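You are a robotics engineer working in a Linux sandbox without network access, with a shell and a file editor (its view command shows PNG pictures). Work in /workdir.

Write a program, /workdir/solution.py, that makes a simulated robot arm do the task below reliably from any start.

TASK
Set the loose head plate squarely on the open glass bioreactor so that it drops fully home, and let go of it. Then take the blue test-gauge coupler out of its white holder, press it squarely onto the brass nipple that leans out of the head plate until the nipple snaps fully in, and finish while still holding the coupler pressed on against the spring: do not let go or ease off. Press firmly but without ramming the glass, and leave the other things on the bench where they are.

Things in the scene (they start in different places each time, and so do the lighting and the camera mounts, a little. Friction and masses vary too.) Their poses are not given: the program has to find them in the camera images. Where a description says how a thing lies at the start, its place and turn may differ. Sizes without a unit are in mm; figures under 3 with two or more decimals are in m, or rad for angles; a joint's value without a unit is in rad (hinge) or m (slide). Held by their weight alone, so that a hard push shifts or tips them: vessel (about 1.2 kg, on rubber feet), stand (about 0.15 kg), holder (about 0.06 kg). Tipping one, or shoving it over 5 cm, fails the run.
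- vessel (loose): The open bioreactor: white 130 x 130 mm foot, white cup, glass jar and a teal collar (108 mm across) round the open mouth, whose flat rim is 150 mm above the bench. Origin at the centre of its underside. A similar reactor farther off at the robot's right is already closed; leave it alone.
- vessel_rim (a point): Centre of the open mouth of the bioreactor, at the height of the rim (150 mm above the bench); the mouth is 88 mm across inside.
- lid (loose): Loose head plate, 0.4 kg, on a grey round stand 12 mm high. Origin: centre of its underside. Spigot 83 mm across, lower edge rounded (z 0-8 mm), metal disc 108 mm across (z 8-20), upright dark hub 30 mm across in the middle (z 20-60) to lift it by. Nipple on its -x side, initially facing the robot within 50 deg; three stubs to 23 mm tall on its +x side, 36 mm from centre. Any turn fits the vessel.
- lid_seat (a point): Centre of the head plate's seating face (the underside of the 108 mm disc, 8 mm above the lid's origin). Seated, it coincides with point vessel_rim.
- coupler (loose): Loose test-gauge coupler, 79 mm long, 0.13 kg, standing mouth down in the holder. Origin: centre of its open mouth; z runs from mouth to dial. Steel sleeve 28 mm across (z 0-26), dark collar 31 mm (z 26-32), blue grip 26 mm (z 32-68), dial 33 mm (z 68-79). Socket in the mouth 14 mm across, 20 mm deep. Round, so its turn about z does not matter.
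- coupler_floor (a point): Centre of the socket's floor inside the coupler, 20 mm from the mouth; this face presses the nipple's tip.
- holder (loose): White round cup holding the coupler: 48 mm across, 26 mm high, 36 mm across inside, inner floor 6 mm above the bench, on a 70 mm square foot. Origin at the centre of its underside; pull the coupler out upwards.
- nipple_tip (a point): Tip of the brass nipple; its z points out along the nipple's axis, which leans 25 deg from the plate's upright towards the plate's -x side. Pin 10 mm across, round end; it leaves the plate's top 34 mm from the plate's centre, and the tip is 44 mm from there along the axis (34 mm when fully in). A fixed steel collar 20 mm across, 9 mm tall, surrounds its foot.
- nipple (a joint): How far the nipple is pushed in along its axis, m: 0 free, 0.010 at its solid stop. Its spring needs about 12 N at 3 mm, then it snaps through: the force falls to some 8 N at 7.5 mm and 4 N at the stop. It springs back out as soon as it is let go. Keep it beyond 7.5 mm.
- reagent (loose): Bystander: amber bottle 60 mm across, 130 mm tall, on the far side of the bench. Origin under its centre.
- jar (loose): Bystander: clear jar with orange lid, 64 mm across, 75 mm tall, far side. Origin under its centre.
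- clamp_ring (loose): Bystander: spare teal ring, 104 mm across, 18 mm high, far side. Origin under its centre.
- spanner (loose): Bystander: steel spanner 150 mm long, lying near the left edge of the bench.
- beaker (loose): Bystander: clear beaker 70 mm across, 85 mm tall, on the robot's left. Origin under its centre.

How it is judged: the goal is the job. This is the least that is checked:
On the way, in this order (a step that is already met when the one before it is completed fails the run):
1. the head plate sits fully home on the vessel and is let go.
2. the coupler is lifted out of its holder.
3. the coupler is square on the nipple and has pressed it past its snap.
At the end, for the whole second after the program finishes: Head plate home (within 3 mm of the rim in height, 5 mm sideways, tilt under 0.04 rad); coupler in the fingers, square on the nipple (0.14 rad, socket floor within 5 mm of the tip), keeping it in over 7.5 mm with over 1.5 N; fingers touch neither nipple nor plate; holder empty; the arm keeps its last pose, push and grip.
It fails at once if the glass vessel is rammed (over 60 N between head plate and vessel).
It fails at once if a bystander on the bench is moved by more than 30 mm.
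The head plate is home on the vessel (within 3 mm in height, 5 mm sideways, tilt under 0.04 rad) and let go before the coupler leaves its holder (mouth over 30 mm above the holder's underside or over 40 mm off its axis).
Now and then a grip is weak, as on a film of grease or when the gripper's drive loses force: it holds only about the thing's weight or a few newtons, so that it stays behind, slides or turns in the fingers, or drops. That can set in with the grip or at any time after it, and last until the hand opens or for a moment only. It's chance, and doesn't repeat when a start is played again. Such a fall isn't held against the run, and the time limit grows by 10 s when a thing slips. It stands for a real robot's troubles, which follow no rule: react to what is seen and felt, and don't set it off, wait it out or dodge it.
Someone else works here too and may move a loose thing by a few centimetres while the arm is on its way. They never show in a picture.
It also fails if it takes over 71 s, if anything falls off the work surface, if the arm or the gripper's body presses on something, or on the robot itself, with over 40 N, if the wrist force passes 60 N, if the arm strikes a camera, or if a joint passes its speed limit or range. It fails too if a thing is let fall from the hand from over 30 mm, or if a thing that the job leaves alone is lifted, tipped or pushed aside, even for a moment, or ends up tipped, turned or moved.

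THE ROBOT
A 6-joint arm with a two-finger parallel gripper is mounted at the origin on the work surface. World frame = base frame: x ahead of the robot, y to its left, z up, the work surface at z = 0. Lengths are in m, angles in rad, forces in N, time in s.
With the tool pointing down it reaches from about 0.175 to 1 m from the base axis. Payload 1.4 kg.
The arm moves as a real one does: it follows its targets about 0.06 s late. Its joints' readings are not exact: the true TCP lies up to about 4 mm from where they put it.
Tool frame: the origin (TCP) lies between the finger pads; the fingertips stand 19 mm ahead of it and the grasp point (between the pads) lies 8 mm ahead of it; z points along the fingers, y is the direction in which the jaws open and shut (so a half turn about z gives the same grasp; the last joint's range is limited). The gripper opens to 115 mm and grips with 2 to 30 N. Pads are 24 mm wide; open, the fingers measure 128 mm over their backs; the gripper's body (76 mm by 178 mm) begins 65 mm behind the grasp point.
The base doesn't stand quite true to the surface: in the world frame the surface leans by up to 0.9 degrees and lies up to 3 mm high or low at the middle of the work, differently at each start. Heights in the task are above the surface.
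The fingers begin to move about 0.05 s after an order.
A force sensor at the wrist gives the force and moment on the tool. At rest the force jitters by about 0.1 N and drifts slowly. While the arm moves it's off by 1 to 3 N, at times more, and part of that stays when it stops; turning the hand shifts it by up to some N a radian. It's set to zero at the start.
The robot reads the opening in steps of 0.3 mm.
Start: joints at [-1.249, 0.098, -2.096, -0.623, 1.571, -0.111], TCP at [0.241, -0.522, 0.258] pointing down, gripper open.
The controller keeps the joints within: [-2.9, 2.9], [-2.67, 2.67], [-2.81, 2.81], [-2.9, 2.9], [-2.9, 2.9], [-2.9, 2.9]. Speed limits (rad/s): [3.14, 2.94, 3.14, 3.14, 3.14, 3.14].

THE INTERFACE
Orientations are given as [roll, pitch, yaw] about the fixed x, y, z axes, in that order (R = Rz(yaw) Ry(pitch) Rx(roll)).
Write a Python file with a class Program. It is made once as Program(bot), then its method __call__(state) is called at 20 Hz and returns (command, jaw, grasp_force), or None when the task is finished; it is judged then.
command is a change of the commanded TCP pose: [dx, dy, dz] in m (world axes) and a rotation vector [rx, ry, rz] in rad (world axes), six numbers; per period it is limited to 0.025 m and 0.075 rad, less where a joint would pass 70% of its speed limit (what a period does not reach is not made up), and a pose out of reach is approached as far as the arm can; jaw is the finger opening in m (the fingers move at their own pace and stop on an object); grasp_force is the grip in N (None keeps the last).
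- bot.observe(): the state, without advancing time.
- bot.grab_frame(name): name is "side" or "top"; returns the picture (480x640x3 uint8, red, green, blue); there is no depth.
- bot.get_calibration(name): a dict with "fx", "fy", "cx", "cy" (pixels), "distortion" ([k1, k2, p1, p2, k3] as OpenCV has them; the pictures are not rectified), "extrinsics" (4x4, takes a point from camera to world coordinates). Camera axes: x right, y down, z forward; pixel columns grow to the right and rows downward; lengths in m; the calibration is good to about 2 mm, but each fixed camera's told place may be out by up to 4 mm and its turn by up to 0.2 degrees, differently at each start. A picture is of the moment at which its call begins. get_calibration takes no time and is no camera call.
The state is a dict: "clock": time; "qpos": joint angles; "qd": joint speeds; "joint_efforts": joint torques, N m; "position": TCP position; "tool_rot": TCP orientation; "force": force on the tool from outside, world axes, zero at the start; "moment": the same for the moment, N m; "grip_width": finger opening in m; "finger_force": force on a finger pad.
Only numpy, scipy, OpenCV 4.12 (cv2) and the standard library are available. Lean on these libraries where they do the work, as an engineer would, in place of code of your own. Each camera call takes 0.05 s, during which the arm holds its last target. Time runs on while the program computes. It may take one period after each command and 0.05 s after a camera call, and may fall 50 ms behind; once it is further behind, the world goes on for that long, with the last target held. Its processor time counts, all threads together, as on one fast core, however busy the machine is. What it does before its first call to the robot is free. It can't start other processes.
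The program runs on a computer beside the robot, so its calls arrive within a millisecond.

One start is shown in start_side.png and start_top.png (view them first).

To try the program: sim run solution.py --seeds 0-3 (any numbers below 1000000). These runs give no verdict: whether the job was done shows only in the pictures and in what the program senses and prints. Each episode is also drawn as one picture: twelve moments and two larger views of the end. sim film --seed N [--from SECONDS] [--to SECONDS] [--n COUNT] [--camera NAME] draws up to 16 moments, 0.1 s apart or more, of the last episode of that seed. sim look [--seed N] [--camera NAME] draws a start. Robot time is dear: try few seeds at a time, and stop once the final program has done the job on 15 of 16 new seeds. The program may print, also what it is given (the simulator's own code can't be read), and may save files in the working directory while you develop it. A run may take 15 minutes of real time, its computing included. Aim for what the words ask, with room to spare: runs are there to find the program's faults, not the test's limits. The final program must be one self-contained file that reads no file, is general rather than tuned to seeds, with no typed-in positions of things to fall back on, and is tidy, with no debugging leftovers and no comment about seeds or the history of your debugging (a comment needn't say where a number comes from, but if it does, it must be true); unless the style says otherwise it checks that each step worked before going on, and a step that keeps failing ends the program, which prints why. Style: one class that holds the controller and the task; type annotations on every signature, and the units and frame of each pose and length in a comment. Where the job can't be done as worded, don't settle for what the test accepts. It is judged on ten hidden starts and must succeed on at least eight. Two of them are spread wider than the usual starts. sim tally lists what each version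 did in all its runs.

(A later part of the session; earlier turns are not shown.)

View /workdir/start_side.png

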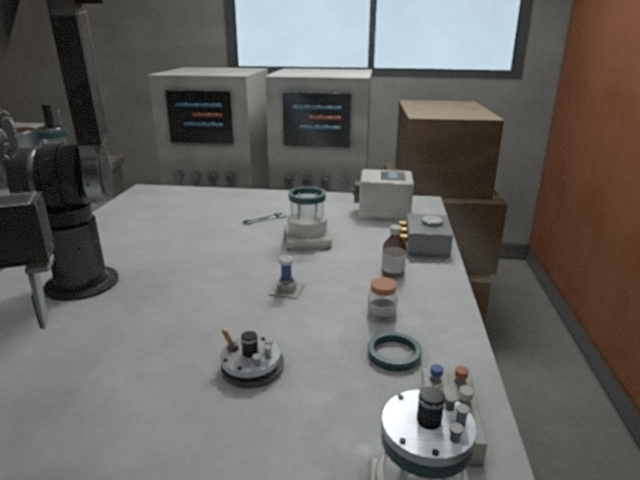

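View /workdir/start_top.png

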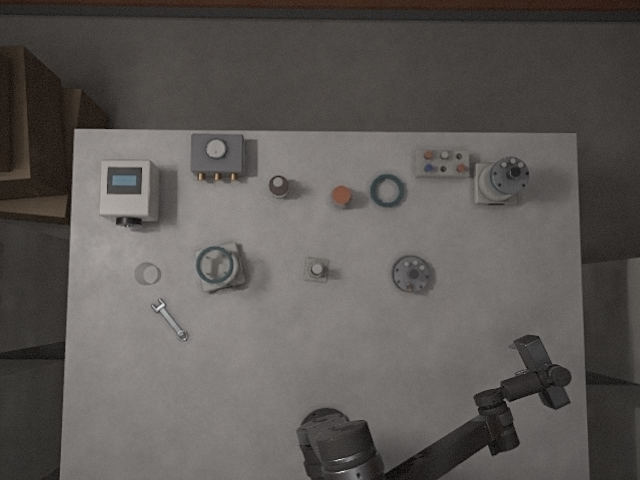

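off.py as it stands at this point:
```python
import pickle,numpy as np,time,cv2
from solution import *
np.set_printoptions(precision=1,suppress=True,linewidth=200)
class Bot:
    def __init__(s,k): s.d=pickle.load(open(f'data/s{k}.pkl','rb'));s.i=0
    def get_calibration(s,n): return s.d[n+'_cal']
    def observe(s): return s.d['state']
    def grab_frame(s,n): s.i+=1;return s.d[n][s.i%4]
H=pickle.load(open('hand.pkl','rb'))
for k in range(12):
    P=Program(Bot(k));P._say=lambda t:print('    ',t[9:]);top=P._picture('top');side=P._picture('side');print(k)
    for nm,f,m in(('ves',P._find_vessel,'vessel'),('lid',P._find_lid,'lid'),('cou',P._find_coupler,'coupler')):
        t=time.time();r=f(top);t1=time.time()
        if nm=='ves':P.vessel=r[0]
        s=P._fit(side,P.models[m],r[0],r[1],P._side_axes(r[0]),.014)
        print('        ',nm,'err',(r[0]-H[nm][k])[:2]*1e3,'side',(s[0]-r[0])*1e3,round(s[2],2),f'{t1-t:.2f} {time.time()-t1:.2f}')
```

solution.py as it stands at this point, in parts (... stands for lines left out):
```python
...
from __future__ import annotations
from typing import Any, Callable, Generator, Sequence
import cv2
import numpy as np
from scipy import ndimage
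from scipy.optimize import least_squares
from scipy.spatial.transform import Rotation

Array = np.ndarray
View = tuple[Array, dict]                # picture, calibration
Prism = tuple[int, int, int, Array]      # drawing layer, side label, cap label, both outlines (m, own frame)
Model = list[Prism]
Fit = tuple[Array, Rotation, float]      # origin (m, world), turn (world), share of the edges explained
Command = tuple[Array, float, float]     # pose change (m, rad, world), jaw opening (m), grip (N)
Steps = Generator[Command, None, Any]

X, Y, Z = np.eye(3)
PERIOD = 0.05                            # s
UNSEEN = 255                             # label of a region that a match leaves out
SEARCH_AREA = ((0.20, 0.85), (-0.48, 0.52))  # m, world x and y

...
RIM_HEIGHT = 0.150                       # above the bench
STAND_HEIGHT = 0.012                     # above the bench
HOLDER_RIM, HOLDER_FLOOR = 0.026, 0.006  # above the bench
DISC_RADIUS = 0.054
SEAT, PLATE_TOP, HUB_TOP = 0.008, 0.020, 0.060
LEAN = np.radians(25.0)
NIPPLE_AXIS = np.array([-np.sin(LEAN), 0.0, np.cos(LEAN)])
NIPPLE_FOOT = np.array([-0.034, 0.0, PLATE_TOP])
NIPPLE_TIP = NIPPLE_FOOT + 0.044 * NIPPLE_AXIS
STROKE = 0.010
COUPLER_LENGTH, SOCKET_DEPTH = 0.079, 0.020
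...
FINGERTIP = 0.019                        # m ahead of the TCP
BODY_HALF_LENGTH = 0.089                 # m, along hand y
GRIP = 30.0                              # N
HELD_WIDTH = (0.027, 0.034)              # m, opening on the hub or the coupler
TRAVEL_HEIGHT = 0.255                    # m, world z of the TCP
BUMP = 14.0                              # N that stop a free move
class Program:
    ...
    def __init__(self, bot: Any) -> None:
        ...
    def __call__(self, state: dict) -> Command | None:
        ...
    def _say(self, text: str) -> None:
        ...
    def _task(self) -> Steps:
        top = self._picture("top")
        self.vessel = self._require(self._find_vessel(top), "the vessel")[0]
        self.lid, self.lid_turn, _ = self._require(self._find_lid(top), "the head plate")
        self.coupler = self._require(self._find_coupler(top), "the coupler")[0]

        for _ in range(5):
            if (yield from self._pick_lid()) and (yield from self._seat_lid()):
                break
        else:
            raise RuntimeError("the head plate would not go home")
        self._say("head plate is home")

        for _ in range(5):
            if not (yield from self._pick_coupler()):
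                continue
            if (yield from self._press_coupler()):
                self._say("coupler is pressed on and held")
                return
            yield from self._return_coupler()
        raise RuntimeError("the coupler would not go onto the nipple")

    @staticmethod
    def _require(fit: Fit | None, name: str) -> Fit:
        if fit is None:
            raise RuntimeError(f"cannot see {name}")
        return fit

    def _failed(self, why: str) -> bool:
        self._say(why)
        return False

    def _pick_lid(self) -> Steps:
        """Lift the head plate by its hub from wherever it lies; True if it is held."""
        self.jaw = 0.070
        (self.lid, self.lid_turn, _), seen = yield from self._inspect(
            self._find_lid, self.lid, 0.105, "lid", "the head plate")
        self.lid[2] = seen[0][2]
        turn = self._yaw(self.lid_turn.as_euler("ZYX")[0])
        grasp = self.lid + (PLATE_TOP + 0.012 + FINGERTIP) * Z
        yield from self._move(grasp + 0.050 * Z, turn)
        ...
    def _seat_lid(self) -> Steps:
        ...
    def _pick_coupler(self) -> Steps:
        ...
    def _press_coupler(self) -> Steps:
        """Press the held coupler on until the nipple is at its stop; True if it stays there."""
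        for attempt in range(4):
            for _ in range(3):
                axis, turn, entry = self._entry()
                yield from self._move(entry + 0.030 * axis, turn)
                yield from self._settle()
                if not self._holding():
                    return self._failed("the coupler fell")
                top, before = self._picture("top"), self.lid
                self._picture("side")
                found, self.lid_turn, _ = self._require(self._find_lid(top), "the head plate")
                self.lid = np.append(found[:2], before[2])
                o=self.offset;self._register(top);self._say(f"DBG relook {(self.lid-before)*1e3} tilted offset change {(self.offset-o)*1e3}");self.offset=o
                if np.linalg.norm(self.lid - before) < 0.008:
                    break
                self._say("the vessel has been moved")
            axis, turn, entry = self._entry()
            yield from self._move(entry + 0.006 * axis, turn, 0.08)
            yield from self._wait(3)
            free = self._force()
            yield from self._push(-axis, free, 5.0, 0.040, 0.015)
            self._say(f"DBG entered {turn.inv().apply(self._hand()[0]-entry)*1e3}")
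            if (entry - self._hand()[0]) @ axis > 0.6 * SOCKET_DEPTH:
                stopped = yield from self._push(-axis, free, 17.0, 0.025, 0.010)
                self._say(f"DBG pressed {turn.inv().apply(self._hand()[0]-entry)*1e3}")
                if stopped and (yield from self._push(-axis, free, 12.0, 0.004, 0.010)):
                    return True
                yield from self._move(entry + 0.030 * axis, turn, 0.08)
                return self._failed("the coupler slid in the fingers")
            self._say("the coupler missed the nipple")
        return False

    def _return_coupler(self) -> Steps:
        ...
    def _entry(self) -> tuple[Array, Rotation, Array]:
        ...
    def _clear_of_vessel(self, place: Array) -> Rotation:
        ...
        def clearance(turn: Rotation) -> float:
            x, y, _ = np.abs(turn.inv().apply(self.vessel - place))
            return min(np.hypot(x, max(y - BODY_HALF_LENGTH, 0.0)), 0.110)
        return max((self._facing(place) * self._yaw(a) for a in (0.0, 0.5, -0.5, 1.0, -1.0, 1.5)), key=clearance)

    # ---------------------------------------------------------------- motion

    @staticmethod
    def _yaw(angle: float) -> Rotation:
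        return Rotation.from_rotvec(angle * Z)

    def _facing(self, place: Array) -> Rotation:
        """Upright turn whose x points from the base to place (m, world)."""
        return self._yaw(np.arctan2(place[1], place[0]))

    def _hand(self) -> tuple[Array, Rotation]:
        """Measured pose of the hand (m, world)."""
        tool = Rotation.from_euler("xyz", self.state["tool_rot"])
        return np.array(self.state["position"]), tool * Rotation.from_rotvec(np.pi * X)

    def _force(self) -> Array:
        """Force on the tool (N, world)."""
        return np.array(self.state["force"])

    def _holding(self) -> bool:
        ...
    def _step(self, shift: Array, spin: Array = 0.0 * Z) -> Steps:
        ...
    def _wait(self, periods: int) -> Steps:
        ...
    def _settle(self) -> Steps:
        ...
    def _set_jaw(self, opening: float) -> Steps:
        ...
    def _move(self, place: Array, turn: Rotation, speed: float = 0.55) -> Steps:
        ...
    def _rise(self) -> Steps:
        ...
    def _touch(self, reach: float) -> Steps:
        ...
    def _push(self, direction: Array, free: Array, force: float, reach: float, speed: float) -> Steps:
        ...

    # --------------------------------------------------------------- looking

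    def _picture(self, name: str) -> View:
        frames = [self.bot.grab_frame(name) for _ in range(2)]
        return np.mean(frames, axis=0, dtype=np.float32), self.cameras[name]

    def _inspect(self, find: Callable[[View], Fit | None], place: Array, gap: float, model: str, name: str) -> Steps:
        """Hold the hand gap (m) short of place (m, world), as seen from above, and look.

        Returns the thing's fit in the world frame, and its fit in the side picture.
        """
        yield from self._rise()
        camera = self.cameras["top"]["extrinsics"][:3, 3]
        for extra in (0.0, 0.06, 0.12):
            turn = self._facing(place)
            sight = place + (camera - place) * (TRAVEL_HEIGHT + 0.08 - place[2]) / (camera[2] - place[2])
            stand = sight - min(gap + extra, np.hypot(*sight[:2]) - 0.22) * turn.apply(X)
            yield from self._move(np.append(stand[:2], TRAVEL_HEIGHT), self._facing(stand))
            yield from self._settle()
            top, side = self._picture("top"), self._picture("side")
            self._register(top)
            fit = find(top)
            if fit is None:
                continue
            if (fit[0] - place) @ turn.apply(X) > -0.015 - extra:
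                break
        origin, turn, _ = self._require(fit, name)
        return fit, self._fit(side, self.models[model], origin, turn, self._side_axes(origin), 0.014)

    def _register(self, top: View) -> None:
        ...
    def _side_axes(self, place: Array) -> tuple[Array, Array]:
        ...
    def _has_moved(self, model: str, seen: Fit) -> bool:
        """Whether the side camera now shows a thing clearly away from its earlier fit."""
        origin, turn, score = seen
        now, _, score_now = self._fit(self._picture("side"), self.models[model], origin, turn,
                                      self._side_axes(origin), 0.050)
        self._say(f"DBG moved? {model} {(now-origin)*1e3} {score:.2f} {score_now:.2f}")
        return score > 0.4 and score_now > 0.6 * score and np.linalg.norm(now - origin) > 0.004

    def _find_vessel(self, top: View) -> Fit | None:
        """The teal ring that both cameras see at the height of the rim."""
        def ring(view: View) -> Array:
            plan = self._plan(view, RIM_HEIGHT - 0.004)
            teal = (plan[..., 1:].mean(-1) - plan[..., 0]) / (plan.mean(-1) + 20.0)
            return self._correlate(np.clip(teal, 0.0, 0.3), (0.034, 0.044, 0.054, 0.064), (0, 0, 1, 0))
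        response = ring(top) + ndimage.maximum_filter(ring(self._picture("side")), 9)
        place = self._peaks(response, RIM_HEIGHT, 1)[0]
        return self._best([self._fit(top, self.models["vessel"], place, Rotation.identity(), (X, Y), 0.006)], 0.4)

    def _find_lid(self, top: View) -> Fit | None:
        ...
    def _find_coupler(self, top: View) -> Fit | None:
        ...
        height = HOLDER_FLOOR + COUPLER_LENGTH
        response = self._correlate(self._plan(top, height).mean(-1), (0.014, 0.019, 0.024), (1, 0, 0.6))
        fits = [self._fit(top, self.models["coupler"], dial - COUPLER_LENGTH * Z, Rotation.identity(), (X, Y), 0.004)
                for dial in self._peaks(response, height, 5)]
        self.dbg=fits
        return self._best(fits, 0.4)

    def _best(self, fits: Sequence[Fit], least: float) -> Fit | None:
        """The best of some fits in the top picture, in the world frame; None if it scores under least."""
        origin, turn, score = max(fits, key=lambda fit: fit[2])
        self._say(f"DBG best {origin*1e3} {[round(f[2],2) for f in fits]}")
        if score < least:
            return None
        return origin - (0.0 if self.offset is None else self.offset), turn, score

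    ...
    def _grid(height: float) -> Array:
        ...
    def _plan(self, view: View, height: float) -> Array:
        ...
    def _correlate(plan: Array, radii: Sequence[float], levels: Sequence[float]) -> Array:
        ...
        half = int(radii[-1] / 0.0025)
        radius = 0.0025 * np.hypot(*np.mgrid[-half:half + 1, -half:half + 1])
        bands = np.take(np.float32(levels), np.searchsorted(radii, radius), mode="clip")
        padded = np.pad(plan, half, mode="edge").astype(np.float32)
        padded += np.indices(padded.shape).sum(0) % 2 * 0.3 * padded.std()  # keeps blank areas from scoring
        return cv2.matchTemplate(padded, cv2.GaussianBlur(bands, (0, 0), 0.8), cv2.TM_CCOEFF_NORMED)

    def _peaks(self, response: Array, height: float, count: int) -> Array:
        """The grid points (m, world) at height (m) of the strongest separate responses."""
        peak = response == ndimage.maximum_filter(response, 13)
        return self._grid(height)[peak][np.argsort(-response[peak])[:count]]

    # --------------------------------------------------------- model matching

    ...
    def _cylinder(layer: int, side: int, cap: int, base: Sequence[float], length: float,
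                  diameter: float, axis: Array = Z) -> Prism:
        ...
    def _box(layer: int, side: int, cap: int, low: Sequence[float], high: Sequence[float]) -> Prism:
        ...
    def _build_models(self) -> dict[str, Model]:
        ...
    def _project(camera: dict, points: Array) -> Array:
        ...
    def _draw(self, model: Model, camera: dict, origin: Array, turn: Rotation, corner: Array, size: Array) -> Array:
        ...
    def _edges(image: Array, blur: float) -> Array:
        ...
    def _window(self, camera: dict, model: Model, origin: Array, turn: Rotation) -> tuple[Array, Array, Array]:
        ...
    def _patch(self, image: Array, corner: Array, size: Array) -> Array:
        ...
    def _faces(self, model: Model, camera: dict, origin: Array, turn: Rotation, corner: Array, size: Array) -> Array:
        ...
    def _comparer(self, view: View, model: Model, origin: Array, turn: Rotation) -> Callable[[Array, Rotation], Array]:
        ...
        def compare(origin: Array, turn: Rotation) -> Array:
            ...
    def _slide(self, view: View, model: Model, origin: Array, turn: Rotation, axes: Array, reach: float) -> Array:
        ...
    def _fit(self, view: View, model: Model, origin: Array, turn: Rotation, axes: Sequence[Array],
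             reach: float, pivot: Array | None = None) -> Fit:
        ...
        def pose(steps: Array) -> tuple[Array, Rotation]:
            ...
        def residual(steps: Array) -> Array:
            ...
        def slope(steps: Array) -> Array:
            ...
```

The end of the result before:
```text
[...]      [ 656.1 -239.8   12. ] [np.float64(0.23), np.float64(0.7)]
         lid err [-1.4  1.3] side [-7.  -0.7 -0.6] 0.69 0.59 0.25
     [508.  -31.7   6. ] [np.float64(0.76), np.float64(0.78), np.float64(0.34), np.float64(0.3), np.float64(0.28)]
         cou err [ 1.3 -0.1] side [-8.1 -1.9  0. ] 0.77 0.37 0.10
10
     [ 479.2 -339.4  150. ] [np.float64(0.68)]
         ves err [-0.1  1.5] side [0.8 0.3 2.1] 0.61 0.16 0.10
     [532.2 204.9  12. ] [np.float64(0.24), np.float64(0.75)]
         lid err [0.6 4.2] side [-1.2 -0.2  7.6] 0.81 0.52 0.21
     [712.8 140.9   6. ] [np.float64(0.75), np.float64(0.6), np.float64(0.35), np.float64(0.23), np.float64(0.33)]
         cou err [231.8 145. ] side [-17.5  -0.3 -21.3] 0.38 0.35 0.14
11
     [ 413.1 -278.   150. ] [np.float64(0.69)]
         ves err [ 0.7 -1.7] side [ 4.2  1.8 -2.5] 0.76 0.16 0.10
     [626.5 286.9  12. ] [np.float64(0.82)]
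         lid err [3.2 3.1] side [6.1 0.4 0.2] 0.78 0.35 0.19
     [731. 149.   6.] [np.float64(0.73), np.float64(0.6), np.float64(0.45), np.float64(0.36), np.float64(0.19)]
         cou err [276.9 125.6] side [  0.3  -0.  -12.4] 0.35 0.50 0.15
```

```bash
cd /workdir; cat > off2.py <<'E'
exec(open('off.py').read().split('for k in range(12)')[0])
import cProfile,pstats
for k in range(12):
    P=Program(Bot(k));P._say=lambda t:0;top=P._picture('top');side=P._picture('side');P._find_coupler(top);o=[]
    for p,_,s in P.dbg[:4]:
        a=np.linspace(0,6.28,24);ring=lambda r,z:np.median(cv2.remap(top[0].mean(-1),P._project(top[1],p+np.stack([r*np.cos(a),r*np.sin(a),0*a+z],-1))[None].astype('f4'),None,1))
        u=P._project(side[1],p+[0,0,.05]);q=cv2.getRectSubPix(side[0],(13,15),tuple(u));b=(q[...,2]-q[...,:2].max(-1))/(q.mean(-1)+20)
        o.append(f"{'*' if np.linalg.norm((p-H['cou'][k])[:2])<.01 else ' '}{s:.2f} r{ring(.025,.05)/ring(.055,.05):.2f} b{np.percentile(b,75):.2f}")
    print(k,' | '.join(o))
pr=cProfile.Profile();pr.enable()
for k in (0,1,2):
    P=Program(Bot(k));P._say=lambda t:0;top=P._picture('top');P._find_vessel(top);P._find_lid(top);P._find_coupler(top)
pr.disable();pstats.Stats(pr).sort_stats('tottime').print_stats(10)
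E
OMP_NUM_THREADS=1 python3 off2.py
```

```text
0  0.67 r0.67 b-0.08 | *0.64 r0.90 b0.27 |  0.42 r0.94 b-0.03 |  0.26 r0.94 b-0.06
1  0.69 r0.48 b-0.12 | *0.68 r0.78 b0.05 |  0.38 r0.93 b-0.00 |  0.27 r0.94 b-0.02
2  0.67 r0.46 b-0.06 | *0.69 r0.89 b0.28 |  0.24 r0.74 b-0.02 |  0.27 r1.04 b-0.03
3  0.67 r0.63 b-0.05 | *0.68 r0.91 b0.23 |  0.20 r1.12 b-0.02 |  0.19 r0.69 b-0.01
4  0.73 r0.62 b-0.06 | *0.43 r0.76 b0.18 |  0.35 r0.86 b0.00 |  0.35 r0.99 b-0.02
5  0.69 r0.55 b-0.08 | *0.67 r0.85 b0.28 |  0.35 r0.94 b-0.02 |  0.33 r0.88 b-0.02
6 *0.71 r0.84 b0.32 |  0.73 r0.56 b-0.11 |  0.34 r0.87 b0.01 |  0.35 r0.94 b-0.01
7  0.64 r0.55 b-0.06 | *0.70 r0.84 b0.34 |  0.25 r0.92 b-0.02 |  0.23 r0.71 b-0.02
8  0.70 r0.57 b-0.08 | *0.64 r0.84 b0.19 |  0.21 r0.90 b0.00 |  0.34 r0.75 b-0.03
9  0.76 r0.64 b-0.05 | *0.78 r0.89 b0.13 |  0.34 r0.94 b-0.03 |  0.30 r0.91 b-0.03
10  0.75 r0.56 b-0.09 | *0.60 r0.90 b0.11 |  0.35 r0.97 b-0.00 |  0.23 r0.67 b-0.02
11  0.73 r0.52 b-0.06 | *0.60 r0.84 b0.21 |  0.45 r0.97 b-0.03 |  0.36 r0.86 b-0.02
         172001 function calls (164301 primitive calls) in 3.726 seconds

   Ordered by: internal time
   List reduced from 331 to 10 due to restriction <10>

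   ncalls  tottime  percall  cumtime  percall filename:lineno(function)
      575    1.386    0.002    1.386    0.002 {matchTemplate}
     1654    0.275    0.000    0.275    0.000 {GaussianBlur}
      770    0.243    0.000    1.236    0.002 /workdir/solution.py:585(_faces)
      930    0.238    0.000    0.314    0.000 /workdir/solution.py:540(_project)
     4798    0.198    0.000    0.198    0.000 {method 'reduce' of 'numpy.ufunc' objects}
      747    0.171    0.000    1.490    0.002 /workdir/solution.py:600(compare)
      821    0.151    0.000    0.651    0.001 /workdir/solution.py:549(_draw)
    16210    0.129    0.000    0.129    0.000 {fillConvexPoly}
     8032    0.069    0.000    0.069    0.000 {convexHull}
      570    0.056    0.000    0.057    0.000 /workdir/solution.py:628(pose)
```

```bash
cd /workdir; python3 - <<'E'
s=open('solution.py').read()
a=s.index("    def _find_vessel(");b=s.index("    def _best(")
s=s[:a]+'''    def _find_vessel(self, top: View, side: View, near: Array | None) -> Fit | None:
        """The teal ring that both cameras see at the height of the rim."""
        grid = self._grid(RIM_HEIGHT, near)

        def ring(view: View) -> Array:
            plan = self._sample(view, grid - 0.004 * Z)
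            teal = (plan[..., 1:].mean(-1) - plan[..., 0]) / (plan.mean(-1) + 20.0)
            return self._correlate(np.clip(teal, 0.0, 0.3), (0.044, 0.054, 0.064), (0, 1, 0))
        place = self._peaks(ring(top) + ndimage.maximum_filter(ring(side), 9), grid, 1)[0]
        return self._best([self._fit(top, self.models["vessel"], place, Rotation.identity(), (X, Y), 0.006)], 0.4)

    def _find_lid(self, top: View, side: View, near: Array | None) -> Fit | None:
        """The head plate, on the vessel or near the bench, found by its dark hub."""
        camera = top[1]["extrinsics"][:3, 3]
        grid = self._grid(STAND_HEIGHT + HUB_TOP, near)
        response = self._correlate(self._sample(top, grid).mean(-1), (0.015, 0.028), (0, 1))
        fits = []
        for hub in self._peaks(response, grid, 5):
            raised = camera + (hub - camera) * (camera[2] - self.vessel[2] + SEAT - HUB_TOP) / (camera[2] - hub[2])
            seated = np.linalg.norm((raised - self.vessel)[:2]) < 0.075
            origin = (raised if seated else hub) - HUB_TOP * Z
            model = self.models["seated lid" if seated else "lid"]
            compare = self._comparer(top, model, origin, Rotation.identity())
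            turns = [self._yaw(a) for a in np.linspace(-np.pi, np.pi, 40, endpoint=False)]
            turn = min(turns, key=lambda turn: np.linalg.norm(compare(origin, turn)))
            fits.append(self._fit(top, model, origin, turn, (X, Y), 0.004, Z))
            if fits[-1][2] > 0.55:
                break
        return self._best(fits, 0.42)

    def _find_coupler(self, top: View, side: View, near: Array | None) -> Fit | None:
        """The coupler in its holder: a bright dial in a dark outline, pale all round, blue from the side."""
        grid = self._grid(HOLDER_FLOOR + COUPLER_LENGTH, near)
        response = self._correlate(self._sample(top, grid).mean(-1), (0.014, 0.019, 0.024), (1, 0, 0.6))
        circle = np.array([self._yaw(a).apply(X) for a in np.linspace(-np.pi, np.pi, 24)])
        fits = []
        for dial in self._peaks(response, grid, 6 if near is None else 3):
            origin, turn, score = self._fit(top, self.models["coupler"], dial - COUPLER_LENGTH * Z,
                                            Rotation.identity(), (X, Y), 0.004)
            middle = origin + 0.050 * Z
            close, far = np.median(self._sample(top, middle + np.array([0.025 * circle, 0.055 * circle])), axis=(1, 2))
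            colour = self._sample(side, middle + np.array([0.005 * circle, 0.012 * circle]))
            blue = np.percentile((colour[..., 2] - colour[..., :2].max(-1)) / (colour.mean(-1) + 20.0), 75)
            fits.append((origin, turn, score + blue + 3.0 * min(close / far - 0.75, 0.0)))
        return self._best(fits, 0.35)

'''+s[b:]
a=s.index("    @staticmethod\n    def _grid(");b=s.index("    @staticmethod\n    def _correlate")
s=s[:a]+'''    @staticmethod
    def _grid(height: float, near: Array | None) -> Array:
        """Points 2.5 mm apart at height (m, world): round near (m, world), or over the whole search area."""
        spans = SEARCH_AREA if near is None else [(centre - 0.10, centre + 0.10) for centre in near[:2]]
        x, y = np.meshgrid(*(np.arange(*span, 0.0025) for span in spans), indexing="ij")
        return np.stack([x, y, np.full_like(x, height)], axis=-1)

    def _sample(self, view: View, grid: Array) -> Array:
        """The picture's colours at a two-dimensional array of points (m, world)."""
        pixels = self._project(view[1], grid).astype(np.float32)
        return cv2.remap(view[0], pixels, None, cv2.INTER_LINEAR, borderMode=cv2.BORDER_REPLICATE)

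'''+s[b:]
s=s.replace('''response: Array, height: float, count: int) -> Array:
        """The grid points (m, world) at height (m) of''','''response: Array, grid: Array, count: int) -> Array:
        """The grid points (m, world) of''').replace("self._grid(height)[peak]","grid[peak]")
s=s.replace('''        top = self._picture("top")
        self.vessel = self._require(self._find_vessel(top), "the vessel")[0]
        self.lid, self.lid_turn, _ = self._require(self._find_lid(top), "the head plate")
        self.coupler = self._require(self._find_coupler(top), "the coupler")[0]''','''        top, side = self._picture("top"), self._picture("side")
        self.vessel = self._require(self._find_vessel(top, side, None), "the vessel")[0]
        self.lid, self.lid_turn, _ = self._require(self._find_lid(top, side, None), "the head plate")
        self.coupler = self._require(self._find_coupler(top, side, None), "the coupler")[0]''')
s=s.replace('''                top, before = self._picture("top"), self.lid
                self._picture("side")
''','''                top, side, before = self._picture("top"), self._picture("side"), self.lid
''').replace('self._find_lid(top), "the','self._find_lid(top, side, before), "the')
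s=s.replace("fit = find(top)\n","fit = find(top, side, place) or find(top, side, None)\n").replace("find: Callable[[View], Fit | None]","find: Finder")
s=s.replace("Steps = Gen","Finder = Callable[[View, View, Array | None], Fit | None]  # top, side, where to look (m, world)\nSteps = Gen")
s=s.replace("round(f[2],2)","round(float(f[2]),2)")
open('solution.py','w').write(s)
s=open('off.py').read().replace("f(top)","f(top,side,None)");open('off.py','w').write(s)
E
cat > mkdev.py <<'E'
s=open('solution.py').read()
s+='''

import pickle, glob, os
np.set_printoptions(precision=1, suppress=True)
_Base = Program
class Program(_Base):
    def __init__(self, bot):
        self.log=[]; self.pics=[]; self.notes=[]
        super().__init__(bot)
    def _say(self, t):
        self.notes.append((self.state['clock'],t)); super()._say(t)
    def _picture(self, name):
        v=super()._picture(name)
        if len(self.pics)<60: self.pics.append((name,v[0].round().astype('u1'),self.state))
        return v
    def __call__(self, st):
        g=self.steps; names=[]
        while g is not None and hasattr(g,'gi_code'): names.append(g.gi_code.co_name); g=g.gi_yieldfrom
        self.log.append(dict(st,cmd=self.target.copy(),tag='/'.join(names[1:-1])))
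        c=super().__call__(st)
        if c is None and not hasattr(self,'tail'): self.tail=TAIL
        if c is None and self.tail>0:
            self.tail-=1; return np.zeros(6), self.jaw, GRIP
        if c is None or (st['clock']>68 and not hasattr(self,'saved')):
            self.saved=1
            pickle.dump((self.log,self.pics,self.cameras,self.notes),open('/workdir/logs/last.pkl','wb'))
        return c
TAIL=20
'''
open('dev.py','w').write(s)
E
cat > go.sh <<'E'
python3 mkdev.py
for s in "$@"; do rm -f logs/last.pkl; sim run dev.py --seeds $s | grep -v '^1 run\|printed:' ; mv logs/last.pkl logs/r$s.pkl; done
E
cat > show.py <<'E'
import pickle,sys,numpy as np
np.set_printoptions(precision=2,suppress=True,linewidth=200)
L,P,C,N=pickle.load(open(f'logs/r{sys.argv[1]}.pkl','rb'));k=int(sys.argv[4]) if len(sys.argv)>4 else 1
for l in L[::k]:
  if float(sys.argv[2])<=l['clock']<=float(sys.argv[3]): print(f"{l['clock']:.2f}",l['tag'][-22:],(l['position']*1e3).round(1),((l['position']-l['cmd'])*1e3).round(1),l['force'].round(1),l['moment'],round(l['grip_width']*1e3,1),round(l['finger_force'],1))
E
OMP_NUM_THREADS=1 python3 off.py | grep -A1 -B1 cou | grep -v '^--' | head -70; bash go.sh 0
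```

```text
     [423.1  45.2   6. ] [0.4, 0.96, 0.39, 0.18, 0.2, 0.17]
         cou err [-0.9 -0.7] side [-4.1 -1.1  2. ] 0.72 0.39 0.11
1
     [450.   40.6   6. ] [-0.26, 0.73, 0.38, 0.25, 0.27, 0.23]
         cou err [ 2.8 -0.3] side [-12.7  -3.3   3.7] 0.17 0.45 0.12
2
     [511.1   7.1   6. ] [-0.33, 0.99, 0.16, 0.22, 0.31, 0.22]
         cou err [2.4 1.1] side [-4.2 -0.8 -2.3] 0.67 0.41 0.11
3
     [429.8  -0.7   6. ] [0.25, 0.93, 0.17, 0.05, 0.26, 0.42]
         cou err [ 1.6 -0.2] side [ 2.8  0.7 -6.6] 0.66 0.36 0.11
4
     [424.1  85.6   6. ] [0.18, 0.66, 0.35, 0.33, 0.29, 0.35]
         cou err [-0.2  0.9] side [1.  0.3 4.7] 0.8 0.31 0.09
5
     [457.2  48.8   6. ] [0.02, 1.02, 0.33, 0.3, 0.26, 0.43]
         cou err [ 0.7 -0.8] side [-0.7 -0.1 -0.6] 0.66 0.29 0.08
6
     [544.4 -40.2   6. ] [1.06, 0.03, 0.35, 0.34, 0.43, 0.31]
         cou err [ 1.8 -0.9] side [2.7 0.5 5.3] 0.69 0.32 0.08
7
     [418.1 -50.    6. ] [0.03, 1.07, 0.23, -0.04, 0.25, -0.44]
         cou err [0.9 1. ] side [-2.4 -0.7  0.8] 0.69 0.30 0.09
8
     [429.9 -85.    6. ] [0.02, 0.85, 0.21, 0.23, 0.15, 0.18]
         cou err [ 3.2 -0.4] side [-1.5 -0.5 -1.3] 0.69 0.31 0.09
9
     [508.  -31.7   6. ] [0.35, 0.92, 0.31, 0.26, 0.25, 0.21]
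         cou err [ 1.3 -0.1] side [-8.1 -1.9  0. ] 0.77 0.32 0.09
10
     [482.9  -4.5   6. ] [0.1, 0.73, 0.34, 0.07, 0.3, 0.31]
         cou err [ 2.  -0.3] side [-0.1 -0.   6.9] 0.77 0.33 0.09
11
     [453.5  22.5   6. ] [-0.09, 0.85, 0.42, 0.3, 0.19, 0.28]
         cou err [-0.6 -0.9] side [6.2 1.6 0.2] 0.71 0.34 0.08
seed 0: ran (34.26 s, 0.81 s of it while the program computed)
  peaks (forces smoothed over 0.04 s; joint_speed as a share of its limit): {'wrist_N': 14.71, 'joint_speed': 0.42}
      0.0 s  DBG best [658.9 152.6 150. ] [0.68]
      0.0 s  DBG best [ 627.2 -232.3   12. ] [0.28, 0.72]
      0.0 s  DBG best [423.1  45.1   6. ] [0.42, 0.96, 0.38, 0.19, 0.19, 0.2]
      2.5 s  DBG register [3.1 0.9 0. ] 0.82
      2.5 s  DBG best [ 627.3 -232.3   12. ] [0.72]
      4.1 s  DBG moved? lid [-0.1 -0.  -0. ] 0.68 0.65
      8.8 s  DBG register [4.  1.3 0. ] 0.77
      8.8 s  DBG best [658.9 152.6 150. ] [0.68]
     10.0 s  DBG moved? vessel [ 0.  0. -0.] 0.79 0.71
     13.3 s  DBG seat [ 0.5  0.1 -0.6]
     16.7 s  DBG register [4.  1.1 0. ] 0.75
     16.7 s  DBG best [660.1 152.3 144.6] [0.68]
     16.7 s  DBG gap 0.4800773200793196 touch [ 1.3  0.2 -8.5] lid-vessel [ 1.2 -0.  -8. ] lid-tcp [ -0.1  -0.3 -42.3] yaw 0.3936769742190846
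     16.7 s  head plate is home
     18.5 s  DBG register [3.1 2.1 0. ] 0.76
     18.5 s  DBG best [423.   45.1   6. ] [0.94, 0.12, 0.14]
     19.7 s  DBG moved? coupler [0. 0. 0.] 0.71 0.63
     22.6 s  DBG holder [-0.   0.3  4.2]
     22.8 s  DBG mouth 0.03956187814295926 width 0.030188999999999997
     25.4 s  DBG best [659.6 152.1 147.9] [0.63]
     25.4 s  DBG register [3.8 1.  0. ] 0.68
     25.4 s  DBG relook [ 0.4 -1.3  0. ] tilted offset change [ 0.7 -1.1  0. ]
     28.3 s  DBG entered [  0.5  -0.1 -16. ]
     31.2 s  DBG pressed [  0.7   0.1 -26.5]
     32.0 s  coupler is pressed on and held
seed 0 drawn, picture: /workdir/pics/film_18_0.png
```

```bash
cd /workdir; python3 show.py 0 11.5 14.8 2; python3 show.py 0 21.8 23.2;  python3 show.py 0 27.5 35 2
```

View /workdir/pics/film_18_0.png

```text
11.51 _seat_lid/_push [655.1 151.4 205.6] [0.3 0.1 1.3] [-1.  -0.4 -4.5] [0.02 0.02 0.01] 29.5 30.0
11.61 _seat_lid/_push [655.1 151.3 203.4] [0.2 0.  1.2] [-1.3 -0.5 -4. ] [0.01 0.03 0.01] 29.5 30.0
11.71 _seat_lid/_push [655.1 151.3 201.2] [0.2 0.  1.2] [-1.1 -0.5 -4. ] [0.01 0.03 0.02] 29.5 30.0
11.81 _seat_lid/_push [655.1 151.4 199.1] [0.2 0.1 1.2] [-1.1 -0.5 -4.1] [0.01 0.02 0.01] 29.5 30.0
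11.91 _seat_lid/_push [655.1 151.4 197. ] [0.2 0.1 1.3] [-0.8 -0.5 -4. ] [0.01 0.01 0.01] 29.5 30.0
12.01 _seat_lid/_push [655.1 151.3 194.9] [0.3 0.  1.4] [-1.6 -1.3 -2. ] [0.03 0.05 0.01] 29.5 30.0
12.11 _seat_lid/_push [656.1 151.6 194.9] [1.2 0.3 1.4] [-2.7 -0.8  4.3] [0.08 0.32 0.01] 29.5 30.0
12.21 _seat_lid/_push [656.1 151.5 194.9] [1.3 0.3 1.2] [-2.6 -0.8  4.4] [0.08 0.28 0.  ] 29.5 30.0
12.31 _seat_lid/_push [656.1 151.5 194.9] [1.3 0.3 1.1] [-1.3 -0.5  5.2] [0.12 0.04 0.01] 29.5 30.0
12.41 _seat_lid/_push [656.  151.5 194.8] [1.2 0.3 0.8] [-0.3 -0.3  4.9] [ 0.14 -0.14  0.01] 29.5 30.0
12.51 _seat_lid/_push [655.9 151.5 194.9] [1.1 0.3 0.7] [ 0.9 -0.1  4.5] [ 0.16 -0.33  0.01] 29.5 30.0
12.61 _seat_lid/_push [655.7 151.5 194.9] [0.8 0.2 0.5] [ 0.8 -0.2  4.5] [ 0.15 -0.34  0.01] 29.5 30.0
12.71 _seat_lid/_push [655.6 151.5 194.9] [0.5 0.2 0.4] [ 0.8 -0.2  4.5] [ 0.18 -0.34  0.01] 29.5 30.0
12.81 _seat_lid/_push [655.5 151.5 194.9] [0.4 0.2 0.2] [0.9 0.1 4.3] [ 0.19 -0.34  0.01] 29.5 30.0
12.91 _seat_lid/_push [655.4 151.4 194.9] [0.2 0.1 0.1] [ 0.8 -0.1  4. ] [ 0.2  -0.34  0.01] 29.5 30.0
13.01 _seat_lid/_push [655.4 151.4 194.9] [ 0.1  0.1 -0.1] [ 0.8 -0.1  3.8] [ 0.2  -0.32  0.01] 29.5 30.0
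13.11 _seat_lid/_push [655.3 151.4 194.9] [-0.   0.1 -0.2] [0.6 0.1 3.3] [ 0.21 -0.31  0.  ] 29.5 30.0
13.21 _seat_lid/_push [655.3 151.4 194.9] [-0.1  0.1 -0.3] [0.5 0.  2.9] [ 0.22 -0.3   0.01] 29.5 30.0
13.31 _seat_lid/_push [655.3 151.4 194.9] [-0.2  0.1 -0.4] [0.4 0.1 2.3] [ 0.22 -0.28  0.  ] 29.5 30.0
13.41 eat_lid/_set_jaw/_wait [655.1 151.2 194.5] [-0.5 -0.1 -0.7] [-1.1 -0.5 -0.4] [-0.    0.03  0.01] 33.0 0.0
13.51 eat_lid/_set_jaw/_wait [654.9 151.2 194.5] [-0.6 -0.1 -0.7] [-1.1 -0.3  0.2] [0.   0.02 0.02] 42.3 0.0
13.61 eat_lid/_set_jaw/_wait [655.  151.2 194.5] [-0.6 -0.1 -0.7] [-1.1 -0.3  0.1] [0.   0.04 0.  ] 43.7 0.0
13.71 _seat_lid/_touch [655.4 151.3 194.9] [-0.1 -0.   1. ] [-1.2 -0.5  0.1] [0.01 0.04 0.01] 44.1 0.0
13.81 _seat_lid/_touch [656.  151.3 194.6] [0.5 0.  2.2] [-1.2 -0.5  0.2] [-0.    0.03  0.  ] 44.1 0.0
13.91 _seat_lid/_touch [656.  151.4 192.9] [0.5 0.  1.8] [-1.2 -0.5  0.2] [0.01 0.02 0.  ] 44.1 0.0
14.01 _seat_lid/_touch [655.7 151.4 190.7] [0.2 0.  1.1] [-1.2 -0.4  0.3] [0.01 0.03 0.01] 44.1 0.0
14.11 _seat_lid/_touch [655.7 151.4 189.1] [0.1 0.1 0.8] [-1.1 -0.4  0.2] [0.   0.03 0.01] 44.1 0.0
14.21 _seat_lid/_touch [655.7 151.4 187.7] [0.2 0.1 0.9] [-1.  -0.5  0.2] [0.01 0.03 0.  ] 44.1 0.0
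14.31 _seat_lid/_touch [656.2 151.6 186.9] [0.6 0.2 1.5] [-3.5 -1.   6.6] [0.08 0.49 0.07] 44.1 3.3
14.41 _seat_lid/_touch [656.5 151.6 186.9] [1.  0.3 0.9] [-3.6 -1.   7.6] [0.09 0.54 0.05] 44.1 3.7
14.51 _seat_lid/_touch [656.5 151.6 186.9] [1.  0.3 0.3] [-3.2 -0.9  7.3] [0.09 0.46 0.04] 44.1 3.6
14.61 _seat_lid/_touch [656.4 151.6 187. ] [ 0.9  0.3 -0.2] [ 0.6 -0.7  3.1] [ 0.05 -0.29 -0.04] 44.1 1.5
14.71 _seat_lid/_touch [656.  151.5 187. ] [ 0.4  0.2 -0.8] [ 0.3 -0.4  2.2] [ 0.08 -0.23 -0.02] 44.1 1.1
21.82 _pick_coupler/_touch [420.4  43.3  58. ] [0.5 0.3 3.1] [-0.7 -0.2  0.3] [0.02 0.02 0.01] 38.9 0.0
21.88 _pick_coupler/_touch [420.4  43.3  57.2] [0.5 0.3 3. ] [-1.  -0.4  0.3] [0.01 0.03 0.01] 38.9 0.0
21.93 _pick_coupler/_touch [420.2  43.3  56.1] [0.3 0.3 2.6] [-0.9 -0.1  0.5] [0.01 0.02 0.  ] 38.9 0.0
21.98 _pick_coupler/_touch [420.   43.3  55. ] [0.1 0.3 2.2] [-1.2 -0.3  0.2] [0.01 0.03 0.01] 38.9 0.0
22.02 _pick_coupler/_touch [419.8  43.3  54.1] [-0.1  0.3  2. ] [-1.1 -0.2  0.1] [0.01 0.04 0.01] 38.9 0.0
22.07 _pick_coupler/_touch [419.7  43.3  53.2] [-0.2  0.3  1.8] [-1.  -0.4  0.3] [0.01 0.04 0.01] 38.9 0.0
22.12 _pick_coupler/_touch [419.7  43.3  52.6] [-0.1  0.3  1.9] [-1.  -0.4  0.2] [0.   0.03 0.  ] 38.9 0.0
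22.18 _pick_coupler/_touch [419.7  43.4  51.9] [-0.2  0.3  1.9] [-1.  -0.3  0.1] [0.   0.02 0.01] 38.9 0.0
22.23 _pick_coupler/_touch [419.8  43.3  51.2] [-0.1  0.3  1.9] [-1.  -0.3  0.1] [0.   0.02 0.01] 38.9 0.0
22.27 _pick_coupler/_touch [419.8  43.3  50.6] [-0.1  0.3  2. ] [-1.1 -0.3  0.1] [0.   0.04 0.01] 38.9 0.0
22.32 _pick_coupler/_touch [419.8  43.3  49.9] [-0.1  0.3  2. ] [-0.9 -0.2  0.1] [0.01 0.03 0.01] 38.9 0.0
22.38 _pick_coupler/_touch [419.9  43.3  49.2] [-0.   0.3  2. ] [-3.6 -0.5  7.1] [0.11 0.54 0.07] 38.9 3.6
22.43 _pick_coupler/_touch [420.4  43.4  49.1] [0.5 0.4 1.6] [-4.9 -0.5 12.6] [0.23 0.82 0.08] 38.9 6.2
22.48 _pick_coupler/_touch [420.6  43.4  49.1] [0.7 0.4 1.3] [-4.7 -0.5 11.6] [0.23 0.78 0.08] 38.9 5.8
22.52 _pick_coupler/_touch [420.6  43.4  49.2] [0.7 0.4 1.1] [-2.7 -0.2  7.7] [0.18 0.38 0.04] 38.9 3.8
22.57 _pick_coupler/_touch [420.5  43.4  49.3] [0.7 0.4 0.9] [-0.  -0.1  2.3] [ 0.07 -0.16 -0.02] 38.9 1.1
22.62 _pick_coupler/_touch [420.3  43.4  49.4] [0.4 0.4 0.7] [-0.4 -0.5  0.7] [-0.   -0.09 -0.01] 38.9 0.3
22.68 coupler/_set_jaw/_wait [420.   43.4  49.4] [0.1 0.4 0.7] [-1.1 -0.5 -0.1] [0.   0.03 0.01] 38.9 0.0
22.73 coupler/_set_jaw/_wait [420.1  43.4  49.6] [0.2 0.3 0.9] [-1.1 -0.4  0. ] [0.01 0.03 0.01] 35.4 0.0
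22.77 coupler/_set_jaw/_wait [420.2  43.4  49.8] [0.3 0.3 1.1] [-1.  -0.7 -0.8] [0.01 0.04 0.  ] 30.2 30.2
22.82 coupler/_set_jaw/_wait [420.2  43.4  49.8] [0.3 0.3 1.1] [-0.6 -0.1 -0.7] [ 0.02 -0.02  0.01] 30.2 30.0
22.88 ck_coupler/_rise/_move [420.1  43.4  49.8] [0.2 0.3 1. ] [-0.6 -0.1 -0.6] [ 0.03 -0.03  0.01] 30.2 30.0
22.93 ck_coupler/_rise/_move [420.   43.4  49.8] [0.1 0.3 0.1] [-0.7 -0.1 -0.9] [ 0.01 -0.02  0.01] 30.2 30.0
22.98 ck_coupler/_rise/_move [419.5  43.4  50. ] [-0.4  0.3 -2. ] [-0.8 -0.4 -1.7] [-0.01 -0.01  0.02] 30.2 18.0
23.02 ck_coupler/_rise/_move [418.7  43.4  51.2] [-1.1  0.3 -4.8] [-1.2 -0.3 -2. ] [0.01 0.02 0.01] 30.9 11.5
23.07 ck_coupler/_rise/_move [418.1  43.4  54.1] [-1.8  0.4 -7.9] [-1.4 -0.6 -1.7] [-0.01  0.01  0.01] 31.2 10.9
23.12 ck_coupler/_rise/_move [417.6  43.5  59.1] [ -2.3   0.4 -10.9] [-1.2 -0.1 -2.2] [0.   0.03 0.01] 30.9 30.0
23.18 ck_coupler/_rise/_move [417.2  43.5  66.4] [ -2.6   0.4 -13.7] [-1.9  0.1 -2.9] [0.01 0.04 0.01] 30.9 30.0
27.51 _press_coupler/_push [592.4 134.9 235.3] [-0.2  0.  -0.5] [-1.2  0.4 -1.5] [0.03 0.47 0.07] 30.9 30.0
27.61 _press_coupler/_push [593.  135.1 234. ] [-0.2  0.  -0.4] [-1.5  0.2 -1.6] [0.02 0.46 0.07] 30.9 30.0
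27.71 _press_coupler/_push [593.6 135.2 232.7] [-0.2 -0.  -0.4] [-1.7  0.2 -1.7] [0.03 0.47 0.08] 30.9 30.0
27.81 _press_coupler/_push [594.2 135.3 231.4] [-0.2 -0.  -0.4] [-1.5  0.2 -1.7] [0.02 0.47 0.06] 30.9 30.0
27.91 _press_coupler/_push [594.8 135.5 230.1] [-0.2  0.  -0.4] [-1.4 -0.1 -1.8] [0.03 0.46 0.06] 30.9 30.0
28.01 _press_coupler/_push [595.7 135.5 229.5] [ 0.4 -0.  -0.3] [-2.6 -0.7  1.5] [-0.03  0.39  0.02] 30.9 30.0
28.11 _press_coupler/_push [596.1 135.6 229.4] [ 0.8  0.  -0.4] [-2.8 -0.7  2.2] [-0.04  0.37  0.03] 30.9 30.0
28.21 _press_coupler/_push [596.1 135.6 229.4] [ 0.8  0.  -0.4] [-2.7 -0.6  2.1] [-0.04  0.37  0.03] 30.9 30.0
28.31 _press_coupler/_push [596.1 135.6 229.4] [ 0.7  0.  -0.3] [-2.8 -0.7  2.2] [-0.04  0.38  0.03] 30.9 30.0
28.41 _press_coupler/_push [596.1 135.6 229.3] [ 0.4 -0.   0.3] [-2.8 -0.9  2.8] [-0.05  0.32  0.02] 30.9 30.0
28.51 _press_coupler/_push [596.2 135.7 228.8] [ 0.3 -0.   0.4] [-3.3 -1.3  5. ] [-0.08  0.22  0.  ] 30.9 30.0
28.61 _press_coupler/_push [596.5 135.8 228.2] [ 0.4 -0.   0.3] [-3.7 -1.3  6.5] [-0.04  0.18  0.01] 30.9 30.0
28.71 _press_coupler/_push [596.9 135.8 227.9] [0.5 0.  0.4] [-4.7 -1.3  7.2] [-0.07  0.32  0.01] 30.9 30.0
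28.81 _press_coupler/_push [597.1 135.9 227.6] [0.5 0.  0.5] [-5.1 -1.4  7.7] [-0.08  0.37  0.  ] 30.9 30.0
28.91 _press_coupler/_push [597.2 135.9 227.3] [0.5 0.  0.6] [-5.5 -1.5  8. ] [-0.09  0.41  0.02] 30.9 30.0
29.01 _press_coupler/_push [597.4 136.  226.9] [0.5 0.  0.6] [-5.5 -1.5  8.2] [-0.09  0.42  0.01] 30.9 30.0
29.11 _press_coupler/_push [597.5 136.  226.7] [0.6 0.  0.6] [-5.8 -1.7  8.3] [-0.09  0.44  0.02] 30.9 30.0
29.21 _press_coupler/_push [597.7 136.  226.3] [0.5 0.  0.6] [-5.8 -1.8  8.2] [-0.1   0.44  0.01] 30.9 30.0
29.31 _press_coupler/_push [597.8 136.  226. ] [0.5 0.  0.6] [-5.9 -1.7  8.3] [-0.08  0.43  0.02] 30.9 30.0
29.41 _press_coupler/_push [598.  136.1 225.7] [0.5 0.  0.6] [-5.7 -1.8  8.2] [-0.09  0.43  0.01] 30.9 30.0
29.51 _press_coupler/_push [598.1 136.1 225.4] [0.5 0.  0.6] [-5.6 -1.5  7.8] [-0.09  0.41  0.  ] 30.9 30.0
29.61 _press_coupler/_push [598.2 136.2 225. ] [0.5 0.1 0.6] [-5.4 -1.4  7.5] [-0.08  0.38  0.01] 30.9 30.0
29.71 _press_coupler/_push [598.4 136.2 224.6] [0.5 0.  0.5] [-5.  -1.5  7.2] [-0.09  0.37  0.  ] 30.9 30.0
29.81 _press_coupler/_push [598.5 136.3 224.1] [0.5 0.  0.5] [-4.7 -1.2  7.1] [-0.07  0.32  0.01] 30.9 30.0
29.91 _press_coupler/_push [598.7 136.3 223.7] [0.4 0.1 0.4] [-4.1 -1.2  6.4] [-0.06  0.28  0.  ] 30.9 30.0
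30.01 _press_coupler/_push [598.9 136.3 223.2] [0.4 0.  0.4] [-3.6 -1.1  6.1] [-0.05  0.23  0.01] 30.9 30.0
30.11 _press_coupler/_push [599.1 136.4 222.6] [0.4 0.  0.3] [-3.1 -1.2  5.5] [-0.04  0.16  0.01] 30.9 30.0
30.21 _press_coupler/_push [599.3 136.5 222. ] [0.3 0.1 0.2] [-2.8 -0.9  4.7] [-0.01  0.17  0.01] 30.9 30.0
30.31 _press_coupler/_push [599.4 136.5 221.1] [ 0.1  0.  -0.2] [-1.9 -0.7  3.7] [-0.03  0.14  0.01] 30.9 30.0
30.41 _press_coupler/_push [599.5 136.6 220. ] [-0.1  0.1 -0.6] [-3.6 -1.1  5.6] [-0.04  0.28  0.01] 30.9 30.0
30.51 _press_coupler/_push [599.9 136.7 219.9] [ 0.2  0.1 -0.3] [-7.6 -1.8  8.9] [-0.09  0.67  0.03] 30.9 30.0
30.61 _press_coupler/_push [600.2 136.8 219.9] [ 0.4  0.1 -0. ] [-8.1 -1.9  9.8] [-0.1   0.71  0.03] 30.9 30.0
30.71 _press_coupler/_push [600.2 136.8 219.9] [0.4 0.2 0.2] [-8.3 -1.9 10.1] [-0.1   0.7   0.03] 30.9 30.0
30.81 _press_coupler/_push [600.3 136.8 219.9] [0.5 0.1 0.4] [-8.6 -2.  10.9] [-0.09  0.7   0.04] 30.9 30.0
30.91 _press_coupler/_push [600.4 136.8 219.9] [0.6 0.2 0.6] [-8.9 -2.1 11.4] [-0.1   0.71  0.03] 30.9 30.0
31.01 _press_coupler/_push [600.4 136.8 220. ] [0.7 0.2 0.7] [-8.9 -2.1 11.6] [-0.11  0.71  0.04] 30.9 30.0
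31.11 _press_coupler/_push [600.5 136.8 220. ] [0.8 0.2 0.8] [-9.  -2.1 11.7] [-0.08  0.71  0.04] 30.9 30.0
31.21 _press_coupler/_push [600.5 136.8 220. ] [0.8 0.2 0.9] [-9.1 -2.1 11.9] [-0.09  0.71  0.04] 30.9 30.0
31.31 _press_coupler/_push [600.5 136.8 220. ] [1.  0.2 0.7] [-9.  -2.1 12. ] [-0.09  0.73  0.03] 30.9 30.0
31.41 _press_coupler/_push [600.5 136.8 219.9] [1.2 0.3 0.5] [-9.1 -2.1 12. ] [-0.09  0.72  0.04] 30.9 30.0
31.51 _press_coupler/_push [600.5 136.8 219.9] [1.3 0.3 0.4] [-9.1 -2.  12. ] [-0.08  0.72  0.04] 30.9 30.0
31.61 _press_coupler/_push [600.5 136.8 220. ] [1.4 0.3 0.2] [-8.3 -1.9 10.8] [-0.08  0.68  0.04] 30.9 30.0
31.71 _press_coupler/_push [600.3 136.8 220. ] [1.4 0.3 0.1] [-7.2 -1.7  9.8] [-0.07  0.53  0.03] 30.9 30.0
31.81 _press_coupler/_push [600.2 136.8 220. ] [1.3 0.3 0.1] [-6.7 -1.6  9.6] [-0.07  0.49  0.02] 30.9 30.0
31.91 _press_coupler/_push [600.2 136.8 220. ] [1.3 0.3 0.1] [-6.5 -1.8  9.3] [-0.07  0.48  0.04] 30.9 30.0
32.01  [600.2 136.8 220. ] [1.3 0.4 0.1] [-6.6 -1.6  9.3] [-0.08  0.48  0.01] 30.9 30.0
32.11  [600.2 136.8 220. ] [1.4 0.3 0. ] [-6.5 -1.6  9.2] [-0.07  0.48  0.02] 30.9 30.0
32.21  [600.2 136.8 220. ] [1.4 0.3 0.1] [-6.5 -1.7  9.3] [-0.06  0.47  0.02] 30.9 30.0
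32.31  [600.2 136.8 220. ] [1.3 0.3 0.1] [-6.4 -1.7  9.2] [-0.07  0.47  0.02] 30.9 30.0
32.41  [600.2 136.8 220. ] [1.4 0.3 0. ] [-6.5 -1.6  9.4] [-0.06  0.47  0.02] 30.9 30.0
32.51  [600.2 136.8 220. ] [1.3 0.3 0.1] [-6.5 -1.6  9.3] [-0.07  0.48  0.03] 30.9 30.0
32.61  [600.2 136.8 220. ] [1.4 0.3 0.1] [-6.4 -1.7  9.4] [-0.07  0.47  0.02] 30.9 30.0
32.71  [600.2 136.8 220. ] [1.3 0.3 0. ] [-6.5 -1.6  9.2] [-0.07  0.47  0.02] 30.9 30.0
32.81  [600.3 136.8 220. ] [1.4 0.3 0.1] [-6.5 -1.6  9.3] [-0.06  0.48  0.03] 30.9 30.0
32.91  [600.2 136.8 220. ] [1.3 0.3 0. ] [-6.5 -1.6  9.3] [-0.07  0.47  0.03] 30.9 30.0
```

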